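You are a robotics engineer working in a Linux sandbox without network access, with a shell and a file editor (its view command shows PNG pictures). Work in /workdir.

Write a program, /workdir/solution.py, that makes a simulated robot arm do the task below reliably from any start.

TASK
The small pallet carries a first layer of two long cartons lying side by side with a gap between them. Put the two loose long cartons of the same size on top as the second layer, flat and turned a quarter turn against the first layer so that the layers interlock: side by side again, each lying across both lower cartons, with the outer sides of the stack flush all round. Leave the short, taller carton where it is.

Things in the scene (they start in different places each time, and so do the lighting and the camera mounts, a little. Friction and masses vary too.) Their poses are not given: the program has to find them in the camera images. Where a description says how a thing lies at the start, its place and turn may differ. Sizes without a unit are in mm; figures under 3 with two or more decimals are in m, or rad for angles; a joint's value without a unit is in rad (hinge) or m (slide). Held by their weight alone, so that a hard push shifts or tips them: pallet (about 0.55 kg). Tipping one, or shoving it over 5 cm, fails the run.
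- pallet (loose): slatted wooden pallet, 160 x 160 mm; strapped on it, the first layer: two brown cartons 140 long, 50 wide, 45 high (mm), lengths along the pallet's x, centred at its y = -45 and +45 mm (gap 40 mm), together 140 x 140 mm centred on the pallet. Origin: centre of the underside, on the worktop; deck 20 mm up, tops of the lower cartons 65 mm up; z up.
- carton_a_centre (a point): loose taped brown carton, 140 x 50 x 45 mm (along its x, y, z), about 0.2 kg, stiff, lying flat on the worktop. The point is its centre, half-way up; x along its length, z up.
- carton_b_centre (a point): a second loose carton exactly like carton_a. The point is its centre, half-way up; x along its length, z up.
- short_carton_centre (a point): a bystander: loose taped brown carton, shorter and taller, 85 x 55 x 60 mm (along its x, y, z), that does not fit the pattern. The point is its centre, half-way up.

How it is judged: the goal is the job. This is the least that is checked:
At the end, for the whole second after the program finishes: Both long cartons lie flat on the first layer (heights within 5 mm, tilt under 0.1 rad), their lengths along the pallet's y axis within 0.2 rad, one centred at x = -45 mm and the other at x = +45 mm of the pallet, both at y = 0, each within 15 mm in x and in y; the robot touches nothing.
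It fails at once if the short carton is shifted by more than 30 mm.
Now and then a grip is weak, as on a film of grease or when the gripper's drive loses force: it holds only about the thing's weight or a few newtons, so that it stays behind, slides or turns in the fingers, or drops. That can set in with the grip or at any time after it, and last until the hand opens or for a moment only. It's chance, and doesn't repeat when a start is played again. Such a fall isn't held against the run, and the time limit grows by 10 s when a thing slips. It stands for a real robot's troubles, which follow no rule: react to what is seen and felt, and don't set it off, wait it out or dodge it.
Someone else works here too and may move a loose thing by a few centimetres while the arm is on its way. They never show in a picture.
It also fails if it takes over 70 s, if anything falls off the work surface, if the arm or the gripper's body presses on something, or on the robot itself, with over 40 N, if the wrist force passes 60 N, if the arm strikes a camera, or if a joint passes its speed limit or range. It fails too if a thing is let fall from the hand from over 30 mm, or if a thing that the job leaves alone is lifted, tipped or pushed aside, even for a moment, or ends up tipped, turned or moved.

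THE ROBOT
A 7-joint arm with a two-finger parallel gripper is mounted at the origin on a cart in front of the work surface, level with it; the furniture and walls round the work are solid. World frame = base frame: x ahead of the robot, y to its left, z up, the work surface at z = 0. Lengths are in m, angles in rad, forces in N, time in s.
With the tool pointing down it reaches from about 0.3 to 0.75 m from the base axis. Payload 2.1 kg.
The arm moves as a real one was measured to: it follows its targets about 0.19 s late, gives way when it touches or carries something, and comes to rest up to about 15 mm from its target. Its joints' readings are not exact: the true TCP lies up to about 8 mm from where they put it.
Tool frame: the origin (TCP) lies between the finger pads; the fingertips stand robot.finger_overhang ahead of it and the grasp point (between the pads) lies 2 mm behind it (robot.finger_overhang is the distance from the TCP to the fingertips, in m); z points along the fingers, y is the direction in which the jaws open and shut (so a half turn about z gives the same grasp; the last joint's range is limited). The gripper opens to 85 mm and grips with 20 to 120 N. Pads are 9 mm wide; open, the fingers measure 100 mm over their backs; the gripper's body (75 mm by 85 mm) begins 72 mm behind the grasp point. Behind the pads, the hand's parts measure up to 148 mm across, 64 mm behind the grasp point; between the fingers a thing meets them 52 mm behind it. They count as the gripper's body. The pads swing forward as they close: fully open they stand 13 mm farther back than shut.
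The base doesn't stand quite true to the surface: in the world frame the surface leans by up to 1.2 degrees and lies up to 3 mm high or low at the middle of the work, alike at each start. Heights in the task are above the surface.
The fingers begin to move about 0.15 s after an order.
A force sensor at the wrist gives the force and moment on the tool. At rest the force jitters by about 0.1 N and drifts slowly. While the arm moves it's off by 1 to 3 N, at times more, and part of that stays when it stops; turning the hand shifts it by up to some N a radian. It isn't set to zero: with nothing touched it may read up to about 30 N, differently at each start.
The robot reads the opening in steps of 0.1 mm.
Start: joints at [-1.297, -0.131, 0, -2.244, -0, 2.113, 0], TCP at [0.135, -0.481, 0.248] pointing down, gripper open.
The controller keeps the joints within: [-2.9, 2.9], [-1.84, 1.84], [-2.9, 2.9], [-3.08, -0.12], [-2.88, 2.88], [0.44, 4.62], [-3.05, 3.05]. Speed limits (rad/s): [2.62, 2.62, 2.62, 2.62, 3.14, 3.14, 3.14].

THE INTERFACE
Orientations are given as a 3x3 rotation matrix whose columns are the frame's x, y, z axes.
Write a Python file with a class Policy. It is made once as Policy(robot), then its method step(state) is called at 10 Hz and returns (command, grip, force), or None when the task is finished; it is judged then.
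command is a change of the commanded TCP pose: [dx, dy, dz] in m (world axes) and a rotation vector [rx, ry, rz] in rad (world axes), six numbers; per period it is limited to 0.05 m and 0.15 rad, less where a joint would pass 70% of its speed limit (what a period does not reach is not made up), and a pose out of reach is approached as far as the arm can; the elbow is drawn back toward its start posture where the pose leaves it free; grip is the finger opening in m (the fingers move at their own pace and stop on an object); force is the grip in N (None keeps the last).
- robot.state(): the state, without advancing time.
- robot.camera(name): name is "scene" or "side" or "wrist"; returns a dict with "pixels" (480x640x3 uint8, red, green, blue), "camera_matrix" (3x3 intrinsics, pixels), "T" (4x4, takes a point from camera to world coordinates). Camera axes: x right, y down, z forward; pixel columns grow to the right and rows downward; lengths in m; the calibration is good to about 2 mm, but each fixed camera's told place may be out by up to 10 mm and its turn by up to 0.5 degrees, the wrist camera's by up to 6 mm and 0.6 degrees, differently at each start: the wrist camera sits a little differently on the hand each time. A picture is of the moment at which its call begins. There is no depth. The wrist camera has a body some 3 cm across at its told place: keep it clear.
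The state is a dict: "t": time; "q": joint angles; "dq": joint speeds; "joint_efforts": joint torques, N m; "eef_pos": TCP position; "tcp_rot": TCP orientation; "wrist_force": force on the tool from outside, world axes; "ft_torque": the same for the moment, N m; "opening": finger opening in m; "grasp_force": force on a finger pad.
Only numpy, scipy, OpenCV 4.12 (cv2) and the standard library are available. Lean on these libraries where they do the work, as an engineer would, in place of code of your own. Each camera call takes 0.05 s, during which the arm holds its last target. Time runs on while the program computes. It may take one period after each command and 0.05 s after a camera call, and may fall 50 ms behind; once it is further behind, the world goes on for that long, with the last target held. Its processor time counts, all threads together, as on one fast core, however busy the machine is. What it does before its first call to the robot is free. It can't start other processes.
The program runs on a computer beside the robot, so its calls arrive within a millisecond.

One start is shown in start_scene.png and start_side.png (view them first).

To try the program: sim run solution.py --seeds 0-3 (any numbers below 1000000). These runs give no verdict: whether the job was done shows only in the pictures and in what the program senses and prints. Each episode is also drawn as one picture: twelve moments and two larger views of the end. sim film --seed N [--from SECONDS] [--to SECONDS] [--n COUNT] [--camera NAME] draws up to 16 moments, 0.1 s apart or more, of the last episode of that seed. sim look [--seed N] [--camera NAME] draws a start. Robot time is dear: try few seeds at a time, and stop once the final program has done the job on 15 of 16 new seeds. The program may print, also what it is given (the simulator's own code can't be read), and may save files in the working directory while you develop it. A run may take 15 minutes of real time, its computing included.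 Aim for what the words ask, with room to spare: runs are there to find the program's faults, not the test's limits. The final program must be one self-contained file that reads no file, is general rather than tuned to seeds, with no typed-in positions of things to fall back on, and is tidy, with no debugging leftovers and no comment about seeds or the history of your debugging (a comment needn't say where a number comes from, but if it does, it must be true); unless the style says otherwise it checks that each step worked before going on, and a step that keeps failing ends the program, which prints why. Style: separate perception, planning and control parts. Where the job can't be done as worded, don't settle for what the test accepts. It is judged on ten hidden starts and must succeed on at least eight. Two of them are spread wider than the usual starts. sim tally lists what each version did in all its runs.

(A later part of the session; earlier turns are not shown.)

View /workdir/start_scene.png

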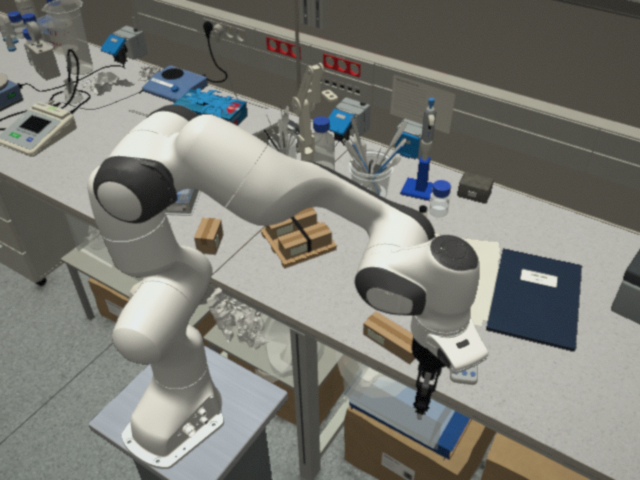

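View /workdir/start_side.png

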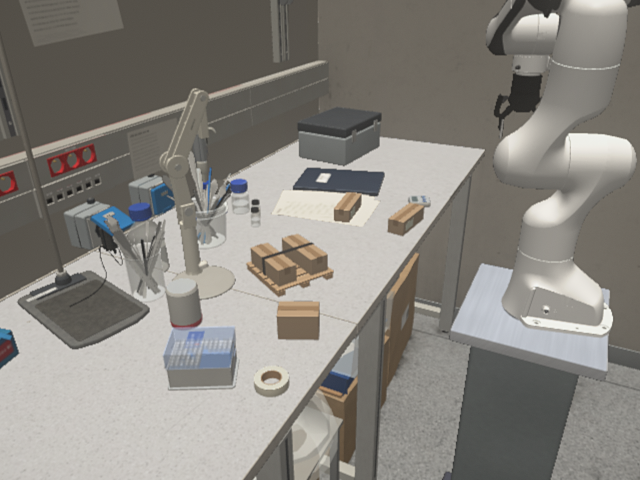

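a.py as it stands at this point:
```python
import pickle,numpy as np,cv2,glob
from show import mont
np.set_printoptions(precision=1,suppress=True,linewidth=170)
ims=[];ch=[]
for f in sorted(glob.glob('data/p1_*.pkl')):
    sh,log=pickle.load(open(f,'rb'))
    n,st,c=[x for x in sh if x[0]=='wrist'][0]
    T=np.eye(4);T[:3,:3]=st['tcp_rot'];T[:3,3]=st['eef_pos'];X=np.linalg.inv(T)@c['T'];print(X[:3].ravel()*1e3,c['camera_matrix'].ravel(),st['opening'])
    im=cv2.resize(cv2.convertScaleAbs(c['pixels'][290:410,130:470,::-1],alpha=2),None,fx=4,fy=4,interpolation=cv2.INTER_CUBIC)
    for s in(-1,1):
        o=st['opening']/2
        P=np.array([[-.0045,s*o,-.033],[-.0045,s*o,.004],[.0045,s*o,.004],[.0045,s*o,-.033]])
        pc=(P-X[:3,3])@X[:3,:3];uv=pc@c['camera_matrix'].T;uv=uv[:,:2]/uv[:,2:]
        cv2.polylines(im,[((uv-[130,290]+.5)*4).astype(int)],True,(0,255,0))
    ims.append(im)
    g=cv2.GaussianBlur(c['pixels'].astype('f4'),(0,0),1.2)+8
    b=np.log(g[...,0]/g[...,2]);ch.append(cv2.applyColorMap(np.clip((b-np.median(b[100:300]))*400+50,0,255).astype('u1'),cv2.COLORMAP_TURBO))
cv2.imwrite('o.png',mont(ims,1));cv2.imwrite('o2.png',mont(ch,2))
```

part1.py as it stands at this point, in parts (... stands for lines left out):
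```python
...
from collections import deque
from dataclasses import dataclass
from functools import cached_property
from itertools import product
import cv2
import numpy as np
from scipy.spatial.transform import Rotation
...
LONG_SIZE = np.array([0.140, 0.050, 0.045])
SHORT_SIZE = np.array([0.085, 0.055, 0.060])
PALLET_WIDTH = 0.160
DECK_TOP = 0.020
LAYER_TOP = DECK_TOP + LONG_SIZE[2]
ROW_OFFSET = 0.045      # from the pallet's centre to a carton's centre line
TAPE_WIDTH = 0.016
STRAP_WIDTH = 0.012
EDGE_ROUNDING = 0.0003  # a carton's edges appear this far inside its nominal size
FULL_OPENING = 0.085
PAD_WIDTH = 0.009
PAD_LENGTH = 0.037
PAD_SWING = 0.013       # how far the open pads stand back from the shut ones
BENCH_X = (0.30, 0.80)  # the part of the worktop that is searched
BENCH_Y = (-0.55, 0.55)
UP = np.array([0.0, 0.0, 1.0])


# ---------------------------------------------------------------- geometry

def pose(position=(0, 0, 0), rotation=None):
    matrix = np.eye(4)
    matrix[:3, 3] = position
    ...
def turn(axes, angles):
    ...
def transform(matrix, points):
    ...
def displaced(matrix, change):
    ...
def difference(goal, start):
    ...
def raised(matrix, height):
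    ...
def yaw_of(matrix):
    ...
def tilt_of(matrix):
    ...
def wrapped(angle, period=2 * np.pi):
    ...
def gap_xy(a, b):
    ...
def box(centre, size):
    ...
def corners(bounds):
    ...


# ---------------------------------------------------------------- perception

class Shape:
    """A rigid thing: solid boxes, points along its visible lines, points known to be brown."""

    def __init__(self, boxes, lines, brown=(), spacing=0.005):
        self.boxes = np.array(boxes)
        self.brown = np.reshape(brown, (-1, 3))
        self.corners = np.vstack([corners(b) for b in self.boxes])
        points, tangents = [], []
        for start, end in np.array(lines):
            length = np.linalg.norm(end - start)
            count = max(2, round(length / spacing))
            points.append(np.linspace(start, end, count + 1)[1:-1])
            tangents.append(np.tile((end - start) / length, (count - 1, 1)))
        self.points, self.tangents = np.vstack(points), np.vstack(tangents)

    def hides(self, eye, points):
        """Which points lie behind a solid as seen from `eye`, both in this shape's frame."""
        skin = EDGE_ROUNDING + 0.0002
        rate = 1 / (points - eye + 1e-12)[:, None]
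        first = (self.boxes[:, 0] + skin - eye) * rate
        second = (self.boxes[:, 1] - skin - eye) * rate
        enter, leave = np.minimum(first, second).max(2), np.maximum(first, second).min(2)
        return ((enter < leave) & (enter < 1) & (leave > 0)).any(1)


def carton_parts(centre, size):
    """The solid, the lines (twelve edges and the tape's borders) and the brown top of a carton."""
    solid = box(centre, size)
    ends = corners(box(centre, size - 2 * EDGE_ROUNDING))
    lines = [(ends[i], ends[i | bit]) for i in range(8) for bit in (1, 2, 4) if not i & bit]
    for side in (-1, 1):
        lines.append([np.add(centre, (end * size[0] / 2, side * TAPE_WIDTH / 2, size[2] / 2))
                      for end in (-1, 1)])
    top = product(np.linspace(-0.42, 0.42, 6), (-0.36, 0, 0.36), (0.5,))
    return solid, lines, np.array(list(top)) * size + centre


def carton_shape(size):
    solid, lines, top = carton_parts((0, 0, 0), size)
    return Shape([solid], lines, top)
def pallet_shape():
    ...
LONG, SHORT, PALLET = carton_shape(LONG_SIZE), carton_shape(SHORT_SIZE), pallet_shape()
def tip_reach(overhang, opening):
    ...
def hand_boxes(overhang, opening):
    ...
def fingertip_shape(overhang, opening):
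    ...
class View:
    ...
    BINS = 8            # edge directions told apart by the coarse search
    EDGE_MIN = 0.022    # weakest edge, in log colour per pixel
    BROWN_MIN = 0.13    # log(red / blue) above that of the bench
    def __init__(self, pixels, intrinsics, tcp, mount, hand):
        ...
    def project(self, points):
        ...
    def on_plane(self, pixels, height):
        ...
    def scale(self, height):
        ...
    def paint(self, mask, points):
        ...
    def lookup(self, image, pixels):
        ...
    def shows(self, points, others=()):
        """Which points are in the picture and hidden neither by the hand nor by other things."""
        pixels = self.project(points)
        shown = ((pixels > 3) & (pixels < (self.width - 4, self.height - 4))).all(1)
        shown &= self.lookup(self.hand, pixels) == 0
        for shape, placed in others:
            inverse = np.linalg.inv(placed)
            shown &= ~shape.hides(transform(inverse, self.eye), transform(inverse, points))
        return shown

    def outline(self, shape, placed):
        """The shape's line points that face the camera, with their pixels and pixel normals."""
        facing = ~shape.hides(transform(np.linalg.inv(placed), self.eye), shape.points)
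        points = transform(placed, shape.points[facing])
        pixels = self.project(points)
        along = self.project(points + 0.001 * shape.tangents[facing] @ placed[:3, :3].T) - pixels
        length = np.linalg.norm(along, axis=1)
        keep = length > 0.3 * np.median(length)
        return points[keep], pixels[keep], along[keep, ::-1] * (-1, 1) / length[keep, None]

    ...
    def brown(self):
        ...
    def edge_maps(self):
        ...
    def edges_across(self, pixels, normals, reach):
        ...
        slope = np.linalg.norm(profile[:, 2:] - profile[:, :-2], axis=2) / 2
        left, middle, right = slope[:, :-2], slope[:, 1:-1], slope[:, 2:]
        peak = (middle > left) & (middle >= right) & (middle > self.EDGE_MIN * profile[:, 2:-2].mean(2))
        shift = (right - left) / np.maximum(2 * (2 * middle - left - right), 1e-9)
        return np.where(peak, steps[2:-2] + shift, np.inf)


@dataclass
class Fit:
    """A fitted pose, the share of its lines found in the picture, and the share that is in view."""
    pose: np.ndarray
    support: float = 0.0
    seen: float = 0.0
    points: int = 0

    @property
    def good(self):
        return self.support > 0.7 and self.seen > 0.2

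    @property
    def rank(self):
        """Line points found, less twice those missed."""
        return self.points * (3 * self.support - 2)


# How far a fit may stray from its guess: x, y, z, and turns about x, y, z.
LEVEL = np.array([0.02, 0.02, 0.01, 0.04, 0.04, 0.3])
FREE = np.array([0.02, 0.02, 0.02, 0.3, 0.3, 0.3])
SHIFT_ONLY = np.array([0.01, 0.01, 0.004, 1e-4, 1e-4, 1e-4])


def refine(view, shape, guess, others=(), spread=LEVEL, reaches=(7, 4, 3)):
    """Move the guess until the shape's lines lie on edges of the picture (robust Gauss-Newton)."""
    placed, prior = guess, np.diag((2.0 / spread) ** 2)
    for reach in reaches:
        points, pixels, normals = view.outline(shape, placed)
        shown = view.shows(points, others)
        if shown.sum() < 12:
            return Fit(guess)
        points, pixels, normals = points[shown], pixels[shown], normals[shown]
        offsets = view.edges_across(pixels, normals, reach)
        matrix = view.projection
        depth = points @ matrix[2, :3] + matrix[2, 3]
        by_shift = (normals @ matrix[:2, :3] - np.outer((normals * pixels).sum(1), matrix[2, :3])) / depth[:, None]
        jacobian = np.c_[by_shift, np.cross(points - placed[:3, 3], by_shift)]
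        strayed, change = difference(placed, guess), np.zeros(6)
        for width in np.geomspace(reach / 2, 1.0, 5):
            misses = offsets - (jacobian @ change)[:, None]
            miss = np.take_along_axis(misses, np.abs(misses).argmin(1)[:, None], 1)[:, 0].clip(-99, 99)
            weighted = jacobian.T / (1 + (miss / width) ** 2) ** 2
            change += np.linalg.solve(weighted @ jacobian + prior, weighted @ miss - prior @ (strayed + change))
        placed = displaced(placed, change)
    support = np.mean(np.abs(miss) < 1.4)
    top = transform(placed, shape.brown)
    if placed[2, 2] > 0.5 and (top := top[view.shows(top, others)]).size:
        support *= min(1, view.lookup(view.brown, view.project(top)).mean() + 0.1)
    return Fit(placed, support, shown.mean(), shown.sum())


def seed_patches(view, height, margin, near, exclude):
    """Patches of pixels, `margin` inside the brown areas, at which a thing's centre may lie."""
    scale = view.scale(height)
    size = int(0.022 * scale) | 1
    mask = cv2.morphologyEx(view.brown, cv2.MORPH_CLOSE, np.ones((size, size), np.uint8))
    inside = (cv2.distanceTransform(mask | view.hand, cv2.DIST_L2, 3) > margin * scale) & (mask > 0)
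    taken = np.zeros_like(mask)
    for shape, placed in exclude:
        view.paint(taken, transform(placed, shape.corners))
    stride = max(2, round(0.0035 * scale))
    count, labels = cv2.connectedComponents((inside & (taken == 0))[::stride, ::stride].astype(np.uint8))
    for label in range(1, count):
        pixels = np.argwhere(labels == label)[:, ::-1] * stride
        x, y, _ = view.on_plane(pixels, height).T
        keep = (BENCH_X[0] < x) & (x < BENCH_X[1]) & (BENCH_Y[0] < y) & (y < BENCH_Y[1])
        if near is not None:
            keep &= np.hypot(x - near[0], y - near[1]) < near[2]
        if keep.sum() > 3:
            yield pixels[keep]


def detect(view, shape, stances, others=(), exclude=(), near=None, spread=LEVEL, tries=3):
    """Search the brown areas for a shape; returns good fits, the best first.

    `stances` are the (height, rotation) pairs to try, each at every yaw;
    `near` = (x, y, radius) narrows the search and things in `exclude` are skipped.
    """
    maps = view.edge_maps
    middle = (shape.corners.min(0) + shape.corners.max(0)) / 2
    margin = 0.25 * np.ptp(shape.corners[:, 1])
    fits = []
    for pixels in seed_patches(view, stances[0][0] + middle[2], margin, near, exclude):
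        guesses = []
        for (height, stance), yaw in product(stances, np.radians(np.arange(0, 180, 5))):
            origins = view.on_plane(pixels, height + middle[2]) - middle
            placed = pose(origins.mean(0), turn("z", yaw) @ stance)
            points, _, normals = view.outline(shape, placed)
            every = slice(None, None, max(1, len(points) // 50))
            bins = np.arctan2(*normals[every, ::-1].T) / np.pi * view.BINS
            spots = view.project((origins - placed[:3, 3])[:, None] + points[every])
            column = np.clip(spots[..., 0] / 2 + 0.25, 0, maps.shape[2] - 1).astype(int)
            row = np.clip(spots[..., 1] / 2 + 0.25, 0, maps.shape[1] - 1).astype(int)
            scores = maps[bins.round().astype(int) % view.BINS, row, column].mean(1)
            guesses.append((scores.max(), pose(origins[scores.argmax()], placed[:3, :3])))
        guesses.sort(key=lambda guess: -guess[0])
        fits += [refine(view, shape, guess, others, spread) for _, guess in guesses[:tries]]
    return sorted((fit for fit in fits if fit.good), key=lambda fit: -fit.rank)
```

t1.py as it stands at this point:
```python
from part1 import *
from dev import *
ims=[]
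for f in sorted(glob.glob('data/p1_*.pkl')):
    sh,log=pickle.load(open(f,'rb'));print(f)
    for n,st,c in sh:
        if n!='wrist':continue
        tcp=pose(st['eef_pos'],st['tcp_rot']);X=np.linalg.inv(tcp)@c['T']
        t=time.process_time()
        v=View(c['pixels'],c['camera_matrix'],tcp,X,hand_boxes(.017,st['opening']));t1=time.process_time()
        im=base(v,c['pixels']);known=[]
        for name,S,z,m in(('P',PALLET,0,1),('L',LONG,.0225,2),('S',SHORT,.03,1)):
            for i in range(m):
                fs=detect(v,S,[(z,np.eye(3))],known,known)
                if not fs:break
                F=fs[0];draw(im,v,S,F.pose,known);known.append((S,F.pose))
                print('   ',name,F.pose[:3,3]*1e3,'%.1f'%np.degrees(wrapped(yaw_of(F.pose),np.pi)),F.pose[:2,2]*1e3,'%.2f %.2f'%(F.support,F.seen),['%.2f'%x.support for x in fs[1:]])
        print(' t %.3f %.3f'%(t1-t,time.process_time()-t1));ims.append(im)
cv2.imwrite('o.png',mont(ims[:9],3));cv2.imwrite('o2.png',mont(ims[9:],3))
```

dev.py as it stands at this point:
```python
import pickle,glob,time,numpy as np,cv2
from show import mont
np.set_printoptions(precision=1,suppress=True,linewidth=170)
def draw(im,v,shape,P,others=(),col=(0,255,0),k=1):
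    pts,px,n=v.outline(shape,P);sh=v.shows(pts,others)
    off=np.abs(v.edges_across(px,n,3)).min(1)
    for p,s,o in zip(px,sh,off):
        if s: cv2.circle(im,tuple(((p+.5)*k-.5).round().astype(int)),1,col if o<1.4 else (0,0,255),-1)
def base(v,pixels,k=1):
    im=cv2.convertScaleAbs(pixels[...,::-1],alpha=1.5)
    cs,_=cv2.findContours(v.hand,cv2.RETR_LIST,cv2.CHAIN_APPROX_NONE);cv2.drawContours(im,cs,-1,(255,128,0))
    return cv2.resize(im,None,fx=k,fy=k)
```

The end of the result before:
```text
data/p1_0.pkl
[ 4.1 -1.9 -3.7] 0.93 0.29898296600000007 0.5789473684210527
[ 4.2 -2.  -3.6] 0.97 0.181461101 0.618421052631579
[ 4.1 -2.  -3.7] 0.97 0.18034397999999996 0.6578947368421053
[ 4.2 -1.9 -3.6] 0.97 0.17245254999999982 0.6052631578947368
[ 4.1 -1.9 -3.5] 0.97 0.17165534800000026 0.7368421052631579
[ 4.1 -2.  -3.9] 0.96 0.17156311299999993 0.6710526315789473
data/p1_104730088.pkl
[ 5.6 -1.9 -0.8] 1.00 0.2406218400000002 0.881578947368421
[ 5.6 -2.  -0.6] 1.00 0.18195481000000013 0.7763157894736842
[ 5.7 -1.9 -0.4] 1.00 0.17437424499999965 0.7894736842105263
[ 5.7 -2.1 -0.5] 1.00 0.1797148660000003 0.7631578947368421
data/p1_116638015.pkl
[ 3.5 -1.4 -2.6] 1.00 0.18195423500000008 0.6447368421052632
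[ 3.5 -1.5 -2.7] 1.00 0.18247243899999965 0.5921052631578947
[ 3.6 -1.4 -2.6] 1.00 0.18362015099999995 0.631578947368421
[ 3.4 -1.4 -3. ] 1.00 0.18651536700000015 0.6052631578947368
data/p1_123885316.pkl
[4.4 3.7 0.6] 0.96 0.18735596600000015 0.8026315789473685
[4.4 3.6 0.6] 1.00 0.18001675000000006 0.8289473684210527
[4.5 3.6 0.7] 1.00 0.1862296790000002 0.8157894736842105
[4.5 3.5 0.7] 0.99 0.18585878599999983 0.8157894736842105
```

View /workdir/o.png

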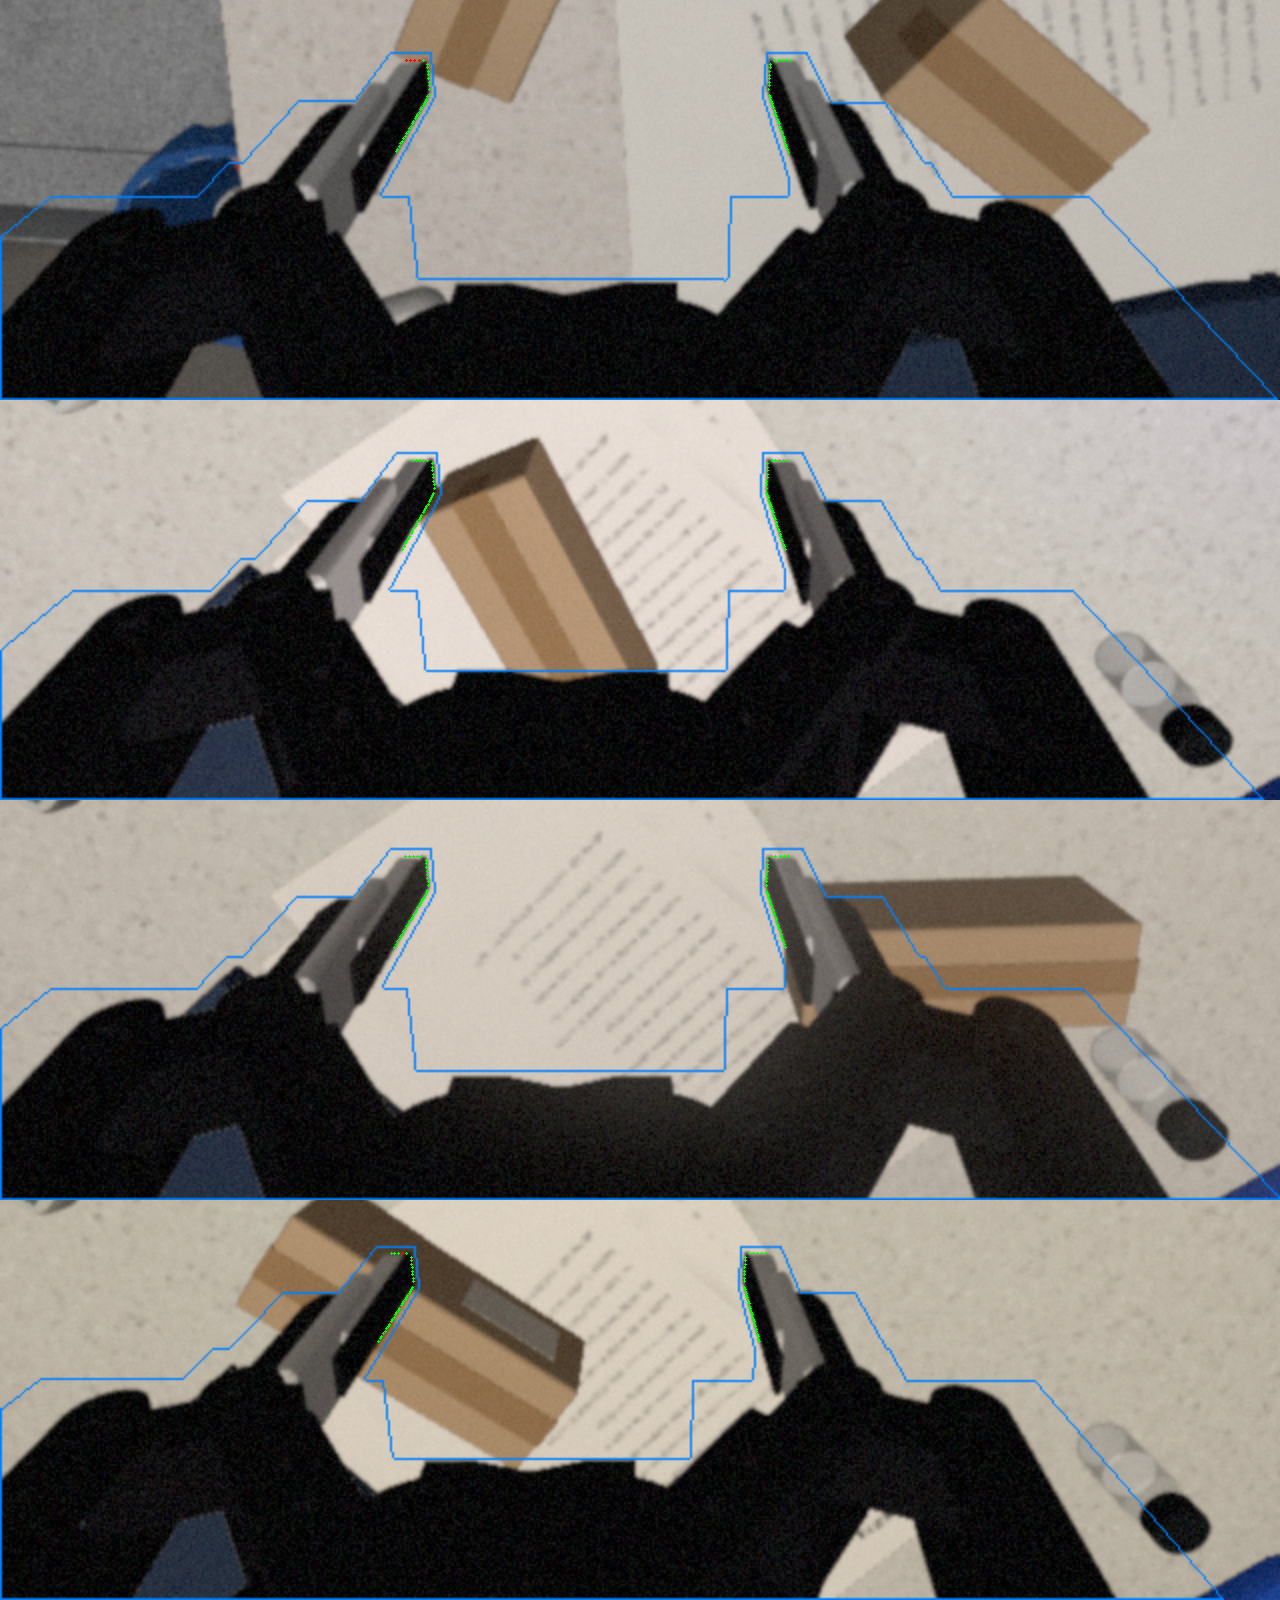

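```bash
cd /workdir; python3 - <<'E'
s=open('part1.py').read()
s=s.replace('''        for shape, placed in others:
            inverse = np.linalg.inv(placed)
            shown &= ~shape.hides(''','''        for thing in others:
            inverse = np.linalg.inv(thing.pose)
            shown &= ~thing.shape.hides(''')
s=s.replace('''    for shape, placed in exclude:
        view.paint(taken, transform(placed, shape.corners))''','''    for thing in exclude:
        view.paint(taken, thing.corners)''')
s=s.replace("spacing=0.005):","spacing=0.004):")
s=s.replace('''        return ((enter < leave) & (enter < 1) & (leave > 0)).any(1)
''','''        return ((enter < leave) & (enter < 1) & (leave > 0)).any(1)


@dataclass(eq=False)
class Thing:
    shape: Shape
    pose: np.ndarray

    @property
    def corners(self):
        return transform(self.pose, self.shape.corners)

    def distance(self, points):
        """From each point to the nearest solid; negative inside."""
        local = transform(np.linalg.inv(self.pose), points)[:, None]
        beyond = np.maximum(self.shape.boxes[:, 0] - local, local - self.shape.boxes[:, 1])
        return (np.linalg.norm(beyond.clip(0), axis=2) + beyond.max(2).clip(None, 0)).min(1)
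''')
s=s.replace('''        """The shape's line points that face the camera, with their pixels and pixel normals."""
        facing = ~shape.hides(transform(np.linalg.inv(placed), self.eye), shape.points)
''','''        """The shape's line points that face the camera: indices, places, pixels, pixel normals."""
        facing = np.flatnonzero(~shape.hides(transform(np.linalg.inv(placed), self.eye), shape.points))
''').replace("return points[keep], pixels[keep], along","return facing[keep], points[keep], pixels[keep], along")
s=s.replace("points, _, normals = view.outline","_, points, _, normals = view.outline")
a=s.index("@dataclass\nclass Fit");b=s.index("def seed_patches")
s=s[:a]+'''@dataclass
class Fit:
    """A fitted pose and how well the picture bears it out."""
    pose: np.ndarray
    points: int = 0         # line points in view
    support: float = 0.0    # the share of them that lie on an edge
    pinned: bool = False    # both lengthwise and crosswise lines were found

    @property
    def good(self):
        return self.pinned and self.support > 0.75

    @property
    def rank(self):
        """Line points found, less twice those missed."""
        return self.points * (3 * self.support - 2)


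# How far a fit may stray from its guess, in the shape's axes: x, y, z, and turns about x, y, z.
LEVEL = np.array([0.02, 0.02, 0.01, 0.04, 0.04, 0.3])
FREE = np.array([0.02, 0.02, 0.02, 0.3, 0.3, 0.3])
HELD = np.array([0.02, 0.003, 0.02, 0.01, 0.2, 0.03])
SHIFT_ONLY = np.array([0.01, 0.01, 0.004, 1e-4, 1e-4, 1e-4])


def refine(view, shape, guess, others=(), spread=LEVEL):
    """Move the guess until the shape's lines lie on edges of the picture (robust Gauss-Newton)."""
    axes = np.kron(np.eye(2), guess[:3, :3])
    placed, prior = guess, axes * (2.0 / spread) ** 2 @ axes.T
    for reach in (7, 4, 3):
        outline = view.outline(shape, placed)
        shown = view.shows(outline[1], others)
        if shown.sum() < 30:
            return Fit(guess)
        index, points, pixels, normals = (part[shown] for part in outline)
        offsets = view.edges_across(pixels, normals, reach)
        matrix = view.projection
        depth = points @ matrix[2, :3] + matrix[2, 3]
        by_shift = normals @ matrix[:2, :3] - np.outer((normals * pixels).sum(1), matrix[2, :3])
        jacobian = np.c_[by_shift, np.cross(points - placed[:3, 3], by_shift)] / depth[:, None]
        strayed, change = difference(placed, guess), np.zeros(6)
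        for width in np.geomspace(reach / 2, 1.0, 5):
            misses = offsets - (jacobian @ change)[:, None]
            miss = misses[np.arange(len(misses)), np.abs(misses).argmin(1)].clip(-99, 99)
            weighted = jacobian.T / (1 + (miss / width) ** 2) ** 2
            change += np.linalg.solve(weighted @ jacobian + prior,
                                      weighted @ miss - prior @ (strayed + change))
        placed = displaced(placed, change)
    found = np.abs(miss) < 1.4
    lengthwise = np.abs(shape.tangents[index, 0]) > 0.9
    pinned = all(found[group].sum() > max(4, 0.5 * group.sum()) for group in (lengthwise, ~lengthwise))
    support = found.mean()
    top = transform(placed, shape.brown)
    if placed[2, 2] > 0.5 and (top := top[view.shows(top, others)]).size:
        support *= min(1, view.lookup(view.brown, view.project(top)).mean() + 0.1)
    return Fit(placed, len(found), support, pinned)


'''+s[b:]
s=s.replace('''    return sorted((fit for fit in fits if fit.good), key=lambda fit: -fit.rank)
''','''    return sorted((fit for fit in fits if fit.good and is_free(fit.pose, others)), key=lambda fit: -fit.rank)


def is_free(placed, others):
    """Whether a thing's origin can be here without being inside another thing."""
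    return all(thing.distance(placed[None, :3, 3])[0] > 0.012 for thing in others)
''')
s+='''

def lying(shape, level=0.0):
    """The stance of a shape that lies upright on a surface at this level."""
    return level - shape.corners[:, 2].min(), np.eye(3)


def fallen_stances():
    """The ways a long carton may come to rest: flat, on a side or leaning, on the bench or the stack."""
    quarter = np.pi / 2
    tilts = [(roll, 0) for roll in (0, quarter, -quarter, np.pi, 0.4, -0.4, 0.8, -0.8, 1.2, -1.2)]
    tilts += product((0, quarter, -quarter), (0.25, -0.25, 0.55, -0.55))
    stances = [(-(LONG.corners @ r.T)[:, 2].min(), r) for r in (turn("xy", tilt) for tilt in tilts)]
    return stances + [(height + LAYER_TOP, r) for height, r in stances[:4]]


def facing_like(placed, model):
    """The pose, or its twin half a turn about its z axis, whichever is nearer to `model`."""
    return placed if placed[:3, 0] @ model[:3, 0] >= 0 else placed @ HALF_TURN


class WristCamera:
    """Takes views, with the camera's told place corrected by where it sees the fingertips."""

    def __init__(self, robot):
        self.robot = robot
        state, shot = robot.state(), robot.camera("wrist")
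        self.told = np.linalg.inv(pose(state["eef_pos"], state["tcp_rot"])) @ shot["T"]
        self.mount = self.told
        self.calibrated = False

    def view(self):
        hand = hand_boxes(self.robot.finger_overhang, self.robot.state()["opening"])
        shot = self.robot.camera("wrist")
        tcp = shot["T"] @ np.linalg.inv(self.told)
        return View(shot["pixels"], shot["camera_matrix"], tcp, self.mount, hand)

    def calibrate(self):
        tips = fingertip_shape(self.robot.finger_overhang, self.robot.state()["opening"])
        shot = self.robot.camera("wrist")
        view = View(shot["pixels"], shot["camera_matrix"], np.eye(4), self.told, [])
        shifts = product(np.linspace(-0.009, 0.009, 7), repeat=2)
        fit = max((refine(view, tips, pose((x, y, 0)), spread=SHIFT_ONLY) for x, y in shifts),
                  key=lambda fit: fit.rank)
        if fit.support > 0.9:
            self.mount, self.calibrated = np.linalg.inv(fit.pose) @ self.told, True


class Scene:
    """Where the pallet and the cartons were last seen."""

    def __init__(self):
        self.pallet = self.short = None
        self.cartons = []

    def others(self, *but):
        return [thing for thing in (self.pallet, self.short, *self.cartons) if thing and thing not in but]

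    @property
    def complete(self):
        return self.pallet is not None and len(self.cartons) == 2

    def discover(self, view):
        """Update the known things and add those of the missing ones that lie upright in this view."""
        for thing in self.others():
            self.find(view, thing)
        self.pallet = self.pallet or self.new_thing(view, PALLET)
        while self.pallet and len(self.cartons) < 2 and (carton := self.new_thing(view, LONG)):
            self.cartons.append(carton)
        if self.pallet:
            self.short = self.short or self.new_thing(view, SHORT)

    def new_thing(self, view, shape):
        fits = detect(view, shape, [lying(shape)], self.others(), exclude=self.others())
        return Thing(shape, fits[0].pose) if fits else None

    def discover_fallen(self, view):
        """Look for one missing long carton in any stance."""
        for thing in self.others():
            self.find(view, thing)
        fits = detect(view, LONG, fallen_stances(), self.others(), spread=FREE, tries=16,
                      exclude=self.others(self.pallet))
        if fits:
            self.cartons.append(Thing(LONG, fits[0].pose))

    def track(self, view, thing):
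        """Update a thing's pose if it is seen where it was."""
        fit = refine(view, thing.shape, thing.pose, self.others(thing), self.spread(thing))
        if fit.good:
            thing.pose = fit.pose
        return fit.good

    def find(self, view, thing):
        """Update a thing's pose if it is seen where it was or some centimetres from there."""
        if self.track(view, thing):
            return True
        x, y, z = thing.pose[:3, 3]
        stance = turn("z", -yaw_of(thing.pose)) @ thing.pose[:3, :3]
        fits = detect(view, thing.shape, [(z, stance), (z, stance @ HALF_TURN[:3, :3])][:1 + (tilt_of(thing.pose) > FLAT)],
                      self.others(thing), near=(x, y, 0.07), spread=self.spread(thing))
        if fits:
            thing.pose = facing_like(fits[0].pose, thing.pose)
        return bool(fits)

    @staticmethod
    def spread(thing):
        return LEVEL if tilt_of(thing.pose) < FLAT else FREE

    def track_held(self, view, carton, in_hand):
        """The carton's pose in the tool frame, or None if it is not seen between the fingers.

        The pads let it slide and pitch only, so the guesses vary just that.
        """
        x, _, z = in_hand[:3, 3]
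        pitch = pitch_in_hand(in_hand)

        def fit_from(slid, turned):
            guess = pose((x, 0, z + slid), turn("y", pitch + turned) @ DOWN)
            return refine(view, LONG, view.tcp @ guess, spread=HELD)

        fit = fit_from(0, 0)
        if not fit.good:
            guesses = product(np.arange(-0.006, 0.025, 0.006), np.arange(-0.48, 0.5, 0.12))
            fit = max((fit_from(*guess) for guess in guesses), key=lambda fit: (fit.good, fit.rank))
        if not fit.good:
            return None
        carton.pose = fit.pose
        return np.linalg.inv(view.tcp) @ fit.pose


def pitch_in_hand(in_hand):
    return np.arctan2(-in_hand[2, 0], in_hand[0, 0])
'''
s=s.replace("UP = np.array([0.0, 0.0, 1.0])\n","""FLAT = 0.12             # a thing that seems tilted less than this lies flat
UP = np.array([0.0, 0.0, 1.0])
DOWN = np.diag([1.0, -1.0, -1.0])
HALF_TURN = np.diag([-1.0, -1.0, 1.0, 1.0])
""")
open('part1.py','w').write(s)
E
cat > part2.py <<'E'


# ---------------------------------------------------------------- planning

GRASP_DEPTH = 0.014     # of the TCP below a carton's top
HOVER = 0.11            # the hand's distance from a grasp when it takes a close look
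CLEARANCE = 0.028       # kept under a carried carton
CLUTTER_TOP = 0.075     # allowance for things on the bench that are not modelled
MAX_LEAN = 0.7          # of the hand at a grasp


def survey_poses():
    """Hand poses from which the wrist camera overlooks the bench."""
    for x, y in ((0.56, -0.17), (0.55, 0.10), (0.62, -0.05), (0.55, -0.32), (0.46, 0.25), (0.46, 0.0)):
        yield pose((x, y, 0.37), DOWN)


def overlooking(position):
    """A hand pose from which the wrist camera sees the surroundings of a place."""
    return pose((np.clip(position[0] + 0.03, 0.42, 0.60), np.clip(position[1], -0.35, 0.25), 0.26), DOWN)


def backed(hand, distance):
    """The hand pose drawn back along its fingers."""
    return hand @ pose((0, 0, -distance))


def heading_cost(hand, current):
    """Prefers the camera on the side of the base, clear of the clutter and of the last joint's limits."""
    outward = np.arctan2(hand[1, 3], hand[0, 3])
    return abs(wrapped(yaw_of(hand) - outward)) + 0.2 * abs(yaw_of(hand) - yaw_of(current))


def slots(pallet):
    """The two places of the second layer."""
    return [pallet.pose @ pose((side * ROW_OFFSET, 0, LAYER_TOP + LONG_SIZE[2] / 2), turn("z", np.pi / 2))
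            for side in (-1, 1)]


def slot_error(carton, pallet):
    """The nearer slot's index, and the carton's offset (x, y, z of the pallet), turn and tilt from it."""
    index = int(np.argmin([gap_xy(slot, carton.pose) for slot in slots(pallet)]))
    slot = slots(pallet)[index]
    local = np.linalg.inv(slot) @ carton.pose
    offset = (carton.pose[:3, 3] - slot[:3, 3]) @ pallet.pose[:3, :3]
    return index, offset, wrapped(yaw_of(local), np.pi), tilt_of(local)


def is_stacked(carton, pallet, tolerance):
    _, offset, skew, tilt = slot_error(carton, pallet)
    return (np.abs(offset[:2]).max() < tolerance and abs(skew) < tolerance / (LONG_SIZE[0] / 2)
            and abs(offset[2]) < 0.008 and tilt < FLAT)


def next_carton(scene, hand, tolerance):
    """The carton to move next: one that is in the way on the pallet, else the nearer; None if done."""
    pending = [carton for carton in scene.cartons if not is_stacked(carton, scene.pallet, tolerance)]
    on_pallet = [carton for carton in pending if gap_xy(carton.pose, scene.pallet.pose) < 0.13]
    if on_pallet:
        return max(on_pallet, key=lambda carton: carton.pose[2, 3])
    return min(pending, key=lambda carton: gap_xy(carton.pose, hand), default=None)


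def choose_slot(scene, carton):
    """The slot that the other carton leaves free, else the nearer one."""
    def cost(index):
        slot = slots(scene.pallet)[index]
        room = min(other.distance(slot[None, :3, 3])[0] for other in scene.cartons if other is not carton)
        return gap_xy(slot, carton.pose) - 10 * min(room, 0.06)
    return min((0, 1), key=cost)


def resting_pose(carton, scene):
    """The carton's pose, with the pallet's better measured tilt if it lies flat."""
    if tilt_of(carton.pose) > FLAT:
        return carton.pose
    lean = Rotation.align_vectors(scene.pallet.pose[:3, 2], carton.pose[:3, 2])[0]
    return displaced(carton.pose, np.r_[0, 0, 0, lean.as_rotvec()])


def plan_grasp(carton, scene, current):
    """The hand pose in the carton's frame and the opening that leave the fingers the most room."""
    resting = resting_pose(carton, scene)
    hand = min((pose((0, 0, LONG_SIZE[2] / 2 - GRASP_DEPTH), DOWN) @ twin for twin in (np.eye(4), HALF_TURN)),
               key=lambda grasp: heading_cost(resting @ grasp, current))

    def merit(option):
        grasp, opening = option
        backs = [(x, side * (opening / 2 + out), z) for x, side in product((-0.006, 0.006), (-1, 1))
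                 for out, z in ((0, 0.012), (0.008, 0.012), (0.012, -0.015), (0.022, -0.04), (0.032, -0.062))]
        points = transform(resting @ grasp, np.array(backs))
        room = min(thing.distance(points).min() for thing in scene.others(carton))
        return min(room, 0.007) - 0.06 * abs(grasp[0, 3]) + 0.2 * opening

    shifts = (0, -0.015, 0.015, -0.03, 0.03, -0.045, 0.045)
    return max(product((pose((x, 0, 0)) @ hand for x in shifts), (0.074, 0.067, 0.060)), key=merit)


def hand_for(place, in_hand, current):
    """The hand pose that puts the held carton at `place`, in the better of the two headings."""
    return min((place @ twin @ np.linalg.inv(in_hand) for twin in (np.eye(4), HALF_TURN)),
               key=lambda hand: heading_cost(hand, current))


def carry_height(scene, carton, in_hand):
    """The TCP height at which the held carton passes over everything."""
    top = max(CLUTTER_TOP, *(thing.corners[:, 2].max() for thing in scene.others(carton)))
    return top + CLEARANCE + transform(in_hand, LONG.corners)[:, 2].max()


def at_height(hand, height):
    return raised(hand, height - hand[2, 3])


def smooth_path(start, goal, speed, acceleration):
    """Poses one period apart along a straight, gently starting and stopping move.

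    The heading changes without crossing half a turn, where the last joint's range ends.
    """
    heading = yaw_of(goal) - yaw_of(start)
    change = difference(pose(goal[:3, 3], turn("z", -heading) @ goal[:3, :3]), start)
    distance, angle = np.linalg.norm(change[:3]), abs(heading) + np.linalg.norm(change[3:])
    duration = max(np.pi / 2 * distance / speed, np.pi * np.sqrt(distance / acceleration / 2),
                   np.pi / 2 * angle / TURN_SPEED, np.sqrt(angle), PERIOD)
    for phase in np.linspace(0, np.pi, int(np.ceil(duration / PERIOD)) + 1)[1:]:
        share = (1 - np.cos(phase)) / 2
        yield displaced(displaced(start, share * change), np.r_[0, 0, 0, 0, 0, share * heading])


# ---------------------------------------------------------------- control

PERIOD = 0.1
TURN_SPEED = 1.35
GRIP_FORCE = 60.0
BUMP_FORCE = 20.0


class Setback(Exception):
    """A step did not work and has to be tried again."""


class Arm:
    """Follows pose goals and trims away the error that joint friction and load leave.

    The methods that take time are generators of (command, grip, force).
    """

    LAG = 0.3           # from sending a pose until the arm stands there
    TRIM_LIMIT = np.array([0.02, 0.02, 0.015, 0.05, 0.05, 0.05])

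    def __init__(self, state):
        self.state = state
        self.goal = self.sent = self.tcp
        self.history = deque([(state["t"], self.goal, self.sent)], maxlen=5)
        self.trim = np.zeros(6)
        self.grip, self.force = FULL_OPENING, GRIP_FORCE
        self.forces = deque([state["wrist_force"]], maxlen=3)
        self.zero_force()

    @property
    def tcp(self):
        return pose(self.state["eef_pos"], self.state["tcp_rot"])

    @property
    def load(self):
        """The force on the hand since it was last zeroed."""
        return self.state["wrist_force"] - self.force_offset

    def zero_force(self):
        self.force_offset = np.mean(self.forces, axis=0)

    def step(self, goal, trim=True):
        """Head for `goal` for one period."""
        _, old_goal, old_sent = min(self.history, key=lambda past: abs(self.state["t"] - self.LAG - past[0]))
        motion = difference(goal, old_goal)
        if trim and np.linalg.norm(motion[:3]) < 0.03 and np.linalg.norm(motion[3:]) < 0.06:
            rate = 0.5 if np.linalg.norm(motion[:3]) < 0.004 else np.array([0.5, 0.5, 0.1, 0.5, 0.5, 0.5])
            self.trim += rate * (difference(old_sent, self.tcp) - self.trim)
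            self.trim = self.trim.clip(-self.TRIM_LIMIT, self.TRIM_LIMIT)
        command = difference(displaced(goal, self.trim), self.sent)
        command /= max(1, np.linalg.norm(command[:3]) / 0.049, np.linalg.norm(command[3:]) / 0.148)
        self.goal, self.sent = goal, displaced(self.sent, command)
        self.history.append((self.state["t"], self.goal, self.sent))
        self.state = yield command, self.grip, self.force
        self.forces.append(self.state["wrist_force"])

    def move(self, goal, speed=0.45, acceleration=1.2, watch=None):
        """Go straight to `goal`, calling `watch` each period; backs off from a bump."""
        earlier = np.linalg.norm(self.load)
        for waypoint in smooth_path(self.goal, goal, speed, acceleration):
            yield from self.step(waypoint)
            if np.linalg.norm(self.load) > BUMP_FORCE + earlier:
                yield from self.relax()
                raise Setback("the hand bumped into something")
            if watch:
                watch()

    def wait(self, seconds, trim=True):
        for _ in range(round(seconds / PERIOD)):
            yield from self.step(self.goal, trim)

    def relax(self):
        """Stop where the hand is, so that it no longer presses on anything."""
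        yield from self.step(self.tcp, trim=False)

    def set_fingers(self, opening):
        """Order an opening and wait until the fingers have reached it or stand still."""
        self.grip = opening
        yield from self.wait(0.3, trim=False)
        for _ in range(15):
            before = self.state["opening"]
            yield from self.wait(PERIOD, trim=False)
            if abs(self.state["opening"] - before) < 0.0005 or abs(self.state["opening"] - opening) < 0.002:
                break

    @property
    def gripping(self):
        """Whether the fingers are being closed and something carton-sized keeps them apart."""
        return self.grip == 0 and 0.040 < self.state["opening"] < 0.058


# ---------------------------------------------------------------- the job

TIME_LIMIT = 70.0
MAX_SETBACKS = 8
FLUSH = 0.004           # a carton further than this from its slot is set right
ROUGHLY_FLUSH = 0.010   # the same once the time no longer allows for that
TOUCH_FORCE = 4.0


class GiveUp(Exception):
    """The job cannot be finished."""


class Job:
    """Survey, then pick, carry, place and inspect until both cartons are stacked."""

    def __init__(self, robot):
        self.camera = WristCamera(robot)
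        self.arm = Arm(robot.state())
        self.scene = Scene()
        self.carton = None      # the one being handled
        self.in_hand = None     # its pose in the tool frame
        self.origin = None      # the hand pose at which it was gripped

    def say(self, text):
        print(f"{self.arm.state['t']:5.1f} s  {text}")

    def run(self):
        try:
            yield from self.stack()
        except GiveUp as reason:
            self.say(f"giving up: {reason}")

    def stack(self):
        trouble = None
        for _ in range(MAX_SETBACKS):
            try:
                if trouble:
                    yield from self.recover()
                yield from self.survey()
                while carton := self.choose():
                    yield from self.pick(carton)
                    yield from self.place(choose_slot(self.scene, carton))
                    yield from self.inspect()
                self.say("done: both cartons lie flush on the first layer")
                return
            except Setback as setback:
                trouble = str(setback)
                self.say(f"setback: {trouble}")
        yield from self.recover()
        raise GiveUp(f"too many setbacks, the last: {trouble}")

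    def choose(self):
        time_left = TIME_LIMIT - self.arm.state["t"]
        loose = sum(not is_stacked(carton, self.scene.pallet, ROUGHLY_FLUSH) for carton in self.scene.cartons)
        tolerance = FLUSH if time_left > 16 * (loose + 1) else ROUGHLY_FLUSH
        return next_carton(self.scene, self.arm.goal, tolerance)

    def survey(self):
        """Overlook the bench until the pallet and both long cartons are known."""
        if self.scene.complete:
            return
        for count, viewpoint in enumerate(survey_poses()):
            yield from self.arm.move(viewpoint)
            yield from self.arm.wait(0.3)
            if not self.camera.calibrated:
                self.camera.calibrate()
            view = self.camera.view()
            self.scene.discover(view)
            if self.scene.pallet and len(self.scene.cartons) < 2 and (count > 1 or self.carton):
                self.scene.discover_fallen(view)
            if self.scene.complete and (self.scene.short or count > 0):
                return
        raise GiveUp("the pallet and two long cartons are not all to be seen")

    def pick(self, carton):
        arm, scene = self.arm, self.scene
        self.carton = carton
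        for _ in range(3):
            grasp, arm.grip = plan_grasp(carton, scene, arm.goal)
            hand = resting_pose(carton, scene) @ grasp
            if tilt_of(hand @ pose(rotation=DOWN)) > MAX_LEAN:
                raise GiveUp("a carton has tumbled and cannot be gripped upright")
            yield from arm.move(backed(hand, HOVER))
            yield from arm.wait(0.2)
            view = self.camera.view()
            if not scene.find(view, carton):
                raise Setback("the carton is not where it was")
            for thing in scene.others(carton):
                scene.track(view, thing)
            grasp, arm.grip = plan_grasp(carton, scene, arm.goal)
            if (yield from self.reach_down(carton, grasp)):
                break
            self.say("the carton has moved")
        else:
            raise Setback("the carton could not be reached")
        self.origin = arm.goal
        arm.force = GRIP_FORCE
        yield from arm.set_fingers(0.0)
        if not arm.gripping:
            raise Setback("the fingers did not close on the carton")
        expected = np.linalg.inv(arm.tcp) @ facing_like(carton.pose, arm.tcp)
        self.in_hand = scene.track_held(self.camera.view(), carton, expected)
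        if self.in_hand is None:
            raise Setback("the carton is not seen between the fingers")
        gripped = self.in_hand

        def watch():
            self.check_hold(self.camera.view())
            slip = difference(self.in_hand, gripped)
            if np.linalg.norm(slip[:3]) > 0.004 or abs(slip[4]) > 0.1:
                raise Setback("the carton slips in the fingers")

        level = pose(arm.goal[:3, 3], turn("z", yaw_of(arm.goal)) @ DOWN)
        yield from arm.move(at_height(level, carry_height(scene, carton, gripped)), 0.3, 1.0, watch)

    def reach_down(self, carton, grasp):
        """Lower the open hand round the carton while watching it; False if it is lost from its place."""
        arm, scene = self.arm, self.scene
        goal, height = resting_pose(carton, scene) @ grasp, HOVER
        offset = difference(backed(goal, height), arm.goal)
        if np.linalg.norm(offset[:3]) > 0.015 or np.linalg.norm(offset[3:]) > 0.1:
            yield from arm.move(backed(goal, height))
        arm.zero_force()
        for _ in range(40):
            if not scene.track(self.camera.view(), carton):
                yield from arm.move(backed(goal, HOVER))
                return False
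            goal = displaced(goal, 0.6 * difference(resting_pose(carton, scene) @ grasp, goal))
            local = np.linalg.inv(goal) @ arm.tcp
            aside = np.linalg.norm(local[:2, 3]) + 0.03 * abs(yaw_of(local))
            if height == 0 and aside < 0.003 and abs(local[2, 3]) < 0.003:
                return True
            if aside < 0.004 + 0.2 * max(0, height - 0.03):
                height = max(0, height - np.clip(0.3 * height, 0.009, 0.018))
            yield from arm.step(backed(goal, height))
            if np.linalg.norm(arm.load) > 2 * TOUCH_FORCE:
                yield from arm.relax()
                raise Setback("a finger touched something on the way down")
        raise Setback("the hand did not settle at the carton")

    def check_hold(self, view):
        """Update the carton's pose in the hand; a setback if it has gone or turned too far."""
        if not self.arm.gripping:
            raise Setback("the carton has left the fingers")
        in_hand = self.scene.track_held(view, self.carton, self.in_hand)
        if in_hand is None or abs(pitch_in_hand(in_hand)) > 0.4:
            raise Setback("the carton has shifted in the fingers")
        self.in_hand = in_hand

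    def place(self, index):
        arm, scene = self.arm, self.scene
        for _ in range(3):
            goal = hand_for(slots(scene.pallet)[index], self.in_hand, arm.goal)
            height = carry_height(scene, self.carton, self.in_hand)
            yield from arm.move(at_height(goal, height), 0.4, 0.9, self.watch_carry)
            yield from arm.wait(0.2)
            view = self.camera.view()
            self.check_hold(view)
            if not scene.find(view, scene.pallet):
                raise Setback("the pallet is not where it was")
            if (yield from self.lower_onto(index)):
                break
            self.say("the pallet has moved")
        else:
            raise Setback("the carton could not be set on the pallet")
        yield from self.release()

    def watch_carry(self):
        if not self.arm.gripping:
            raise Setback("the carton has left the fingers")

    def lower_onto(self, index):
        """Lower the carton onto a slot, steered by views that show both; False if the pallet is lost."""
        arm, scene = self.arm, self.scene

        def aim():
            slot = facing_like(slots(scene.pallet)[index], self.carton.pose)
            return slot @ np.linalg.inv(self.in_hand)

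        goal = aim()
        height = arm.goal[2, 3] - goal[2, 3]
        if gap_xy(goal, arm.goal) > 0.012 or np.linalg.norm(difference(goal, arm.goal)[3:]) > 0.1:
            yield from arm.move(raised(goal, height), 0.4, 0.9, self.watch_carry)
        arm.zero_force()
        waited = 0
        for _ in range(60):
            view = self.camera.view()
            self.check_hold(view)
            if not scene.track(view, scene.pallet):
                yield from arm.move(at_height(goal, carry_height(scene, self.carton, self.in_hand)))
                return False
            goal = displaced(goal, 0.5 * difference(aim(), goal))
            error = difference(goal, arm.tcp)
            aside = np.linalg.norm(error[:2]) + 0.07 * abs(error[5])
            if height > 0.005:
                if aside < 0.004 + 0.15 * height:
                    height = max(0.005, height - np.clip(0.3 * height, 0.005, 0.014))
            elif height < 0.005 or aside < 0.0012 + 0.0002 * waited:
                height -= 0.0025
            else:
                waited += 1
            yield from arm.step(raised(goal, height), trim=height > 0)
            if arm.load[2] > TOUCH_FORCE or height < -0.012:
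                yield from arm.relax()
                if arm.tcp[2, 3] - goal[2, 3] > 0.008:
                    raise Setback("the carton met something above its slot")
                return True
        raise Setback("the hand did not settle over the slot")

    def release(self):
        """Open the fingers and draw the hand back to where it overlooks the carton."""
        yield from self.arm.set_fingers(0.070)
        self.in_hand = self.origin = None
        yield from self.arm.move(backed(self.arm.goal, HOVER), 0.3, 1.0)
        self.arm.grip = FULL_OPENING

    def inspect(self):
        """Measure the cartons on the stack against the pallet."""
        yield from self.arm.wait(0.3)
        view, scene = self.camera.view(), self.scene
        stacked = [carton for carton in scene.cartons if gap_xy(carton.pose, scene.pallet.pose) < 0.1]
        if not all(scene.find(view, thing) for thing in (*stacked, scene.pallet)):
            raise Setback("the stack is not as expected")
        for carton in stacked:
            _, offset, skew, tilt = slot_error(carton, scene.pallet)
            self.say(f"carton off its slot by {np.round(offset * 1000, 1)} mm, "
                     f"turned {skew:.3f} rad, tilted {tilt:.3f} rad")

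    def recover(self):
        """Get the hand empty and clear, and look anew for everything that may have moved."""
        arm, scene = self.arm, self.scene
        yield from arm.relax()
        yield from arm.wait(0.3, trim=False)
        if arm.gripping:
            yield from self.put_back()
        place = arm.tcp[:3, 3]
        if arm.grip == 0:
            yield from arm.set_fingers(0.070)
        self.in_hand = self.origin = None
        yield from arm.move(at_height(arm.goal, max(place[2], 0.16)))
        arm.grip = FULL_OPENING
        yield from arm.move(overlooking(place))
        yield from arm.wait(0.3)
        view = self.camera.view()
        if self.carton in scene.cartons:
            scene.cartons.remove(self.carton)
        scene.discover_fallen(view)

    def put_back(self):
        """Set the held carton down where it came from, whatever its pose in the fingers."""
        arm = self.arm
        if gap_xy(arm.goal, self.origin) > 0.02:
            height = max(arm.goal[2, 3], carry_height(self.scene, self.carton, self.in_hand))
            yield from arm.move(at_height(arm.goal, height), watch=self.watch_carry)
            yield from arm.move(at_height(self.origin, height), 0.4, 0.9, self.watch_carry)
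            yield from arm.wait(0.2)
        arm.zero_force()
        arm.force = 20.0
        for height in np.arange(arm.goal[2, 3] - self.origin[2, 3], -0.004, -0.005):
            yield from arm.step(raised(self.origin, height), trim=False)
            if arm.load[2] > 2 * TOUCH_FORCE or not arm.gripping:
                yield from arm.relax()
                return
        yield from arm.wait(0.2, trim=False)


class Policy:
    def __init__(self, robot):
        self.commands = Job(robot).run()
        self.started = False

    def step(self, state):
        try:
            command = self.commands.send(state if self.started else None)
        except StopIteration:
            return None
        self.started = True
        return command
E
cat > hooks.py <<'E'

# ---- development hooks
import pickle, os, time
_P=Policy
class Policy(_P):
    def __init__(s,robot):
        s.dir='data/run_%d'%(time.time()*1000%1e10); os.makedirs(s.dir); print('DIR',s.dir)
        s.n=0; s.log=open(s.dir+'/log.pkl','wb')
        s.job=Job(robot); s.commands=s.job.run(); s.started=False; s.robot=robot
        class R:
            finger_overhang=robot.finger_overhang
            def state(_): return robot.state()
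            def camera(_,n):
                st=robot.state(); c=robot.camera(n); j=s.job
                pickle.dump((st,c,j.camera.told,j.camera.mount,[('P' if t.shape is PALLET else 'L' if t.shape is LONG else 'S',t.pose) for t in j.scene.others()],s.where()),open(s.dir+'/%03d.pkl'%s.n,'wb'));s.n+=1
                return c
        s.job.camera.robot=R()
    def where(s):
        import sys
        f=sys._getframe();o=[]
        if s.commands.gi_running:
            while f: o.append(f.f_code.co_name);f=f.f_back
            return '/'.join(x for x in o[::-1] if hasattr(Job,x))
        g=s.commands
        while g is not None: o.append(g.gi_code.co_name);g=g.gi_yieldfrom
        return '/'.join(o[2:-1])
    def step(s,st):
        c=_P.step(s,st);a=s.job.arm
        pickle.dump((st,a.goal,a.trim.copy(),a.load,s.job.in_hand,s.where(),a.grip),s.log);s.log.flush()
        return c
E
cat > mk.sh <<'E'
[ -f part1.py ] && cat part1.py part2.py > solution.py
cat solution.py hooks.py > devsol.py
E
cat > plog.py <<'E'
import pickle,sys,glob,numpy as np
from solution import *
np.set_printoptions(precision=1,suppress=True,linewidth=220,sign=' ',floatmode='fixed')
def load(d):
    f=open(d+'/log.pkl','rb');L=[]
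    while True:
        try:L.append(pickle.load(f))
        except EOFError:return L
if __name__=='__main__':
    d=sys.argv[1] if len(sys.argv)>1 and sys.argv[1]!='-' else sorted(glob.glob('data/run_*'))[-1]
    t0,t1=(float(sys.argv[2]),float(sys.argv[3])) if len(sys.argv)>2 else (0,99)
    for st,g,tr,ld,ih,w,grip in load(d):
        if t0<=st['t']<=t1:
            T=pose(st['eef_pos'],st['tcp_rot'])
            print('%5.2f %-26s'%(st['t'],w[-26:]),st['eef_pos']*1e3,'e',difference(g,T)*1e3,'F',ld,'o %.1f g %.0f'%(st['opening']*1e3,st['grasp_force']),'' if ih is None else (ih[:3,3]*1e3,'%.3f'%pitch_in_hand(ih)))
E
sh mk.sh; cat > t5.py <<'E'
from solution import *
from dev import *
for f in sorted(glob.glob('data/p1_*.pkl')):
    sh,log=pickle.load(open(f,'rb'));print(f);sc=Scene()
    for n,st,c in sh:
        if n!='wrist':continue
        tcp=pose(st['eef_pos'],st['tcp_rot']);X=pose((-.004,0,0))@np.linalg.inv(tcp)@c['T']
        t=time.process_time()
        v=View(c['pixels'],c['camera_matrix'],tcp,X,hand_boxes(.017,st['opening']));sc.discover(v)
        print('%.2f'%(time.process_time()-t),*[(x.pose[:3,3]*1e3,'%.2f'%refine(v,x.shape,x.pose,sc.others(x)).support) for x in sc.others()])
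    print(plan_grasp(sc.cartons[0],sc,tcp),choose_slot(sc,sc.cartons[0]))
E
sed -i 's/pts,px,n=v.outline/_,pts,px,n=v.outline/' dev.py; python3 t5.py | sed 's/array//g'
```

```text
data/p1_0.pkl
0.43 (([492.6,  -6.9,  -1.4]), '0.99') (([ 673.7, -299.1,   34.8]), '0.98') (([ 481.1, -241.4,   30.7]), '1.00')
0.13 (([498.3,  -5.3,   6.3]), '1.00') (([ 678.4, -301.5,   42.4]), '0.94') (([ 487.9, -240.8,   33. ]), '0.97') (([538.9, 352.5,  13.2]), '0.97')
0.07 (([502.4,  -2.4,   8. ]), '0.98') (([ 678.4, -301.5,   42.4]), '0.54') (([ 492.4, -240.4,   34.1]), '0.98') (([542.9, 354. ,  18.7]), '0.96')
0.17 (([497. ,  -0.6,   5. ]), '1.00') (([ 678.4, -301.5,   42.4]), '0.00') (([ 487.6, -236.7,   33. ]), '0.96') (([542.9, 354. ,  18.7]), '0.00')
0.03 (([496.6,  -1.9,   4.4]), '0.96') (([ 678.4, -301.5,   42.4]), '0.00') (([ 486.7, -238.4,   32.7]), '0.90') (([542.9, 354. ,  18.7]), '0.00')
0.08 (([496.6,  -1.9,   4.4]), '0.00') (([ 667.9, -292.8,   41.5]), '0.93') (([ 481.4, -237.2,   32.1]), '0.98') (([542.9, 354. ,  18.7]), '0.00')
(([[-1.,  0.,  0.,  0.],
       [ 0.,  1.,  0.,  0.],
       [ 0.,  0., -1.,  0.],
       [ 0.,  0.,  0.,  1.]]), 0.074) 0
data/p1_104730088.pkl
0.39 (([573.2,  59.6,  -1.3]), '0.99') (([ 428. , -281.2,   32.7]), '0.99') (([ 636.7, -343. ,   24.5]), '0.98')
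0.13 (([579.5,  64.3,   3.2]), '0.98') (([ 428. , -281.2,   32.7]), '0.00') (([ 636.7, -343. ,   24.5]), '0.00') (([511.4, 333.1,  20.1]), '1.00')
0.08 (([577.1,  63.8,  -1.7]), '0.99') (([ 428. , -281.2,   32.7]), '0.00') (([ 636.7, -343. ,   24.5]), '0.00') (([511.4, 333.1,  20.1]), '0.35')
0.09 (([577.1,  63.8,  -1.7]), '0.69') (([ 426.6, -281. ,   31.5]), '0.97') (([ 635. , -340. ,   27.7]), '0.97') (([511.4, 333.1,  20.1]), '0.00')
(([[-1.,  0.,  0.,  0.],
       [ 0.,  1.,  0.,  0.],
       [ 0.,  0., -1.,  0.],
       [ 0.,  0.,  0.,  1.]]), 0.074) 0
data/p1_116638015.pkl
0.44 (([ 459.9, -109.8,    3. ]), '0.97') (([ 694.7, -171.1,   31.1]), '1.00') (([ 449.9, -315.4,   36. ]), '0.99')
0.36 (([ 467.4, -106.4,    6.5]), '0.95') (([518.2, 279.2,  30. ]), '0.99') (([ 703.9, -169.3,   34.8]), '0.98') (([ 449.9, -315.4,   36. ]), '0.00')
0.08 (([ 463.3, -104.2,    5.4]), '0.97') (([511.8, 278. ,  28.7]), '1.00') (([ 698.6, -164.1,   34.9]), '1.00') (([ 449.9, -315.4,   36. ]), '0.00')
0.22 (([ 457.2, -106.3,    0.9]), '0.97') (([511.8, 278. ,  28.7]), '0.00') (([ 691.4, -166.2,   30.3]), '0.99') (([ 449.1, -312.6,   33. ]), '0.96')
(([[ 1.,  0.,  0.,  0.],
       [ 0., -1.,  0.,  0.],
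       [ 0.,  0., -1.,  0.],
       [ 0.,  0.,  0.,  1.]]), 0.074) 1
data/p1_123885316.pkl
0.57 (([522.3,  41.5,  -5.4]), '0.99') (([449.5, 236.1,  26.4]), '0.97') (([ 578. , -376.4,   28.6]), '1.00') (([ 398.8, -238.1,   25.4]), '0.99')
0.25 (([529.5,  46.4,   2.6]), '0.99') (([455.1, 249.4,  23.3]), '0.99') (([ 578. , -376.4,   28.6]), '0.00') (([ 398.8, -238.1,   25.4]), '0.49')
0.03 (([524.5,  47.4,  -2.2]), '1.00') (([450.2, 249.3,  19.4]), '0.98') (([ 578. , -376.4,   28.6]), '0.00') (([ 402. , -234.9,   23.3]), '0.92')
0.23 (([524.5,  47.4,  -2.2]), '0.19') (([450.2, 249.3,  19.4]), '0.00') (([ 573.4, -370.8,   29.4]), '0.94') (([ 393.6, -234.5,   21.5]), '0.98')
(([[ 1.,  0.,  0.,  0.],
       [ 0., -1.,  0.,  0.],
       [ 0.,  0., -1.,  0.],
       [ 0.,  0.,  0.,  1.]]), 0.074) 0
```

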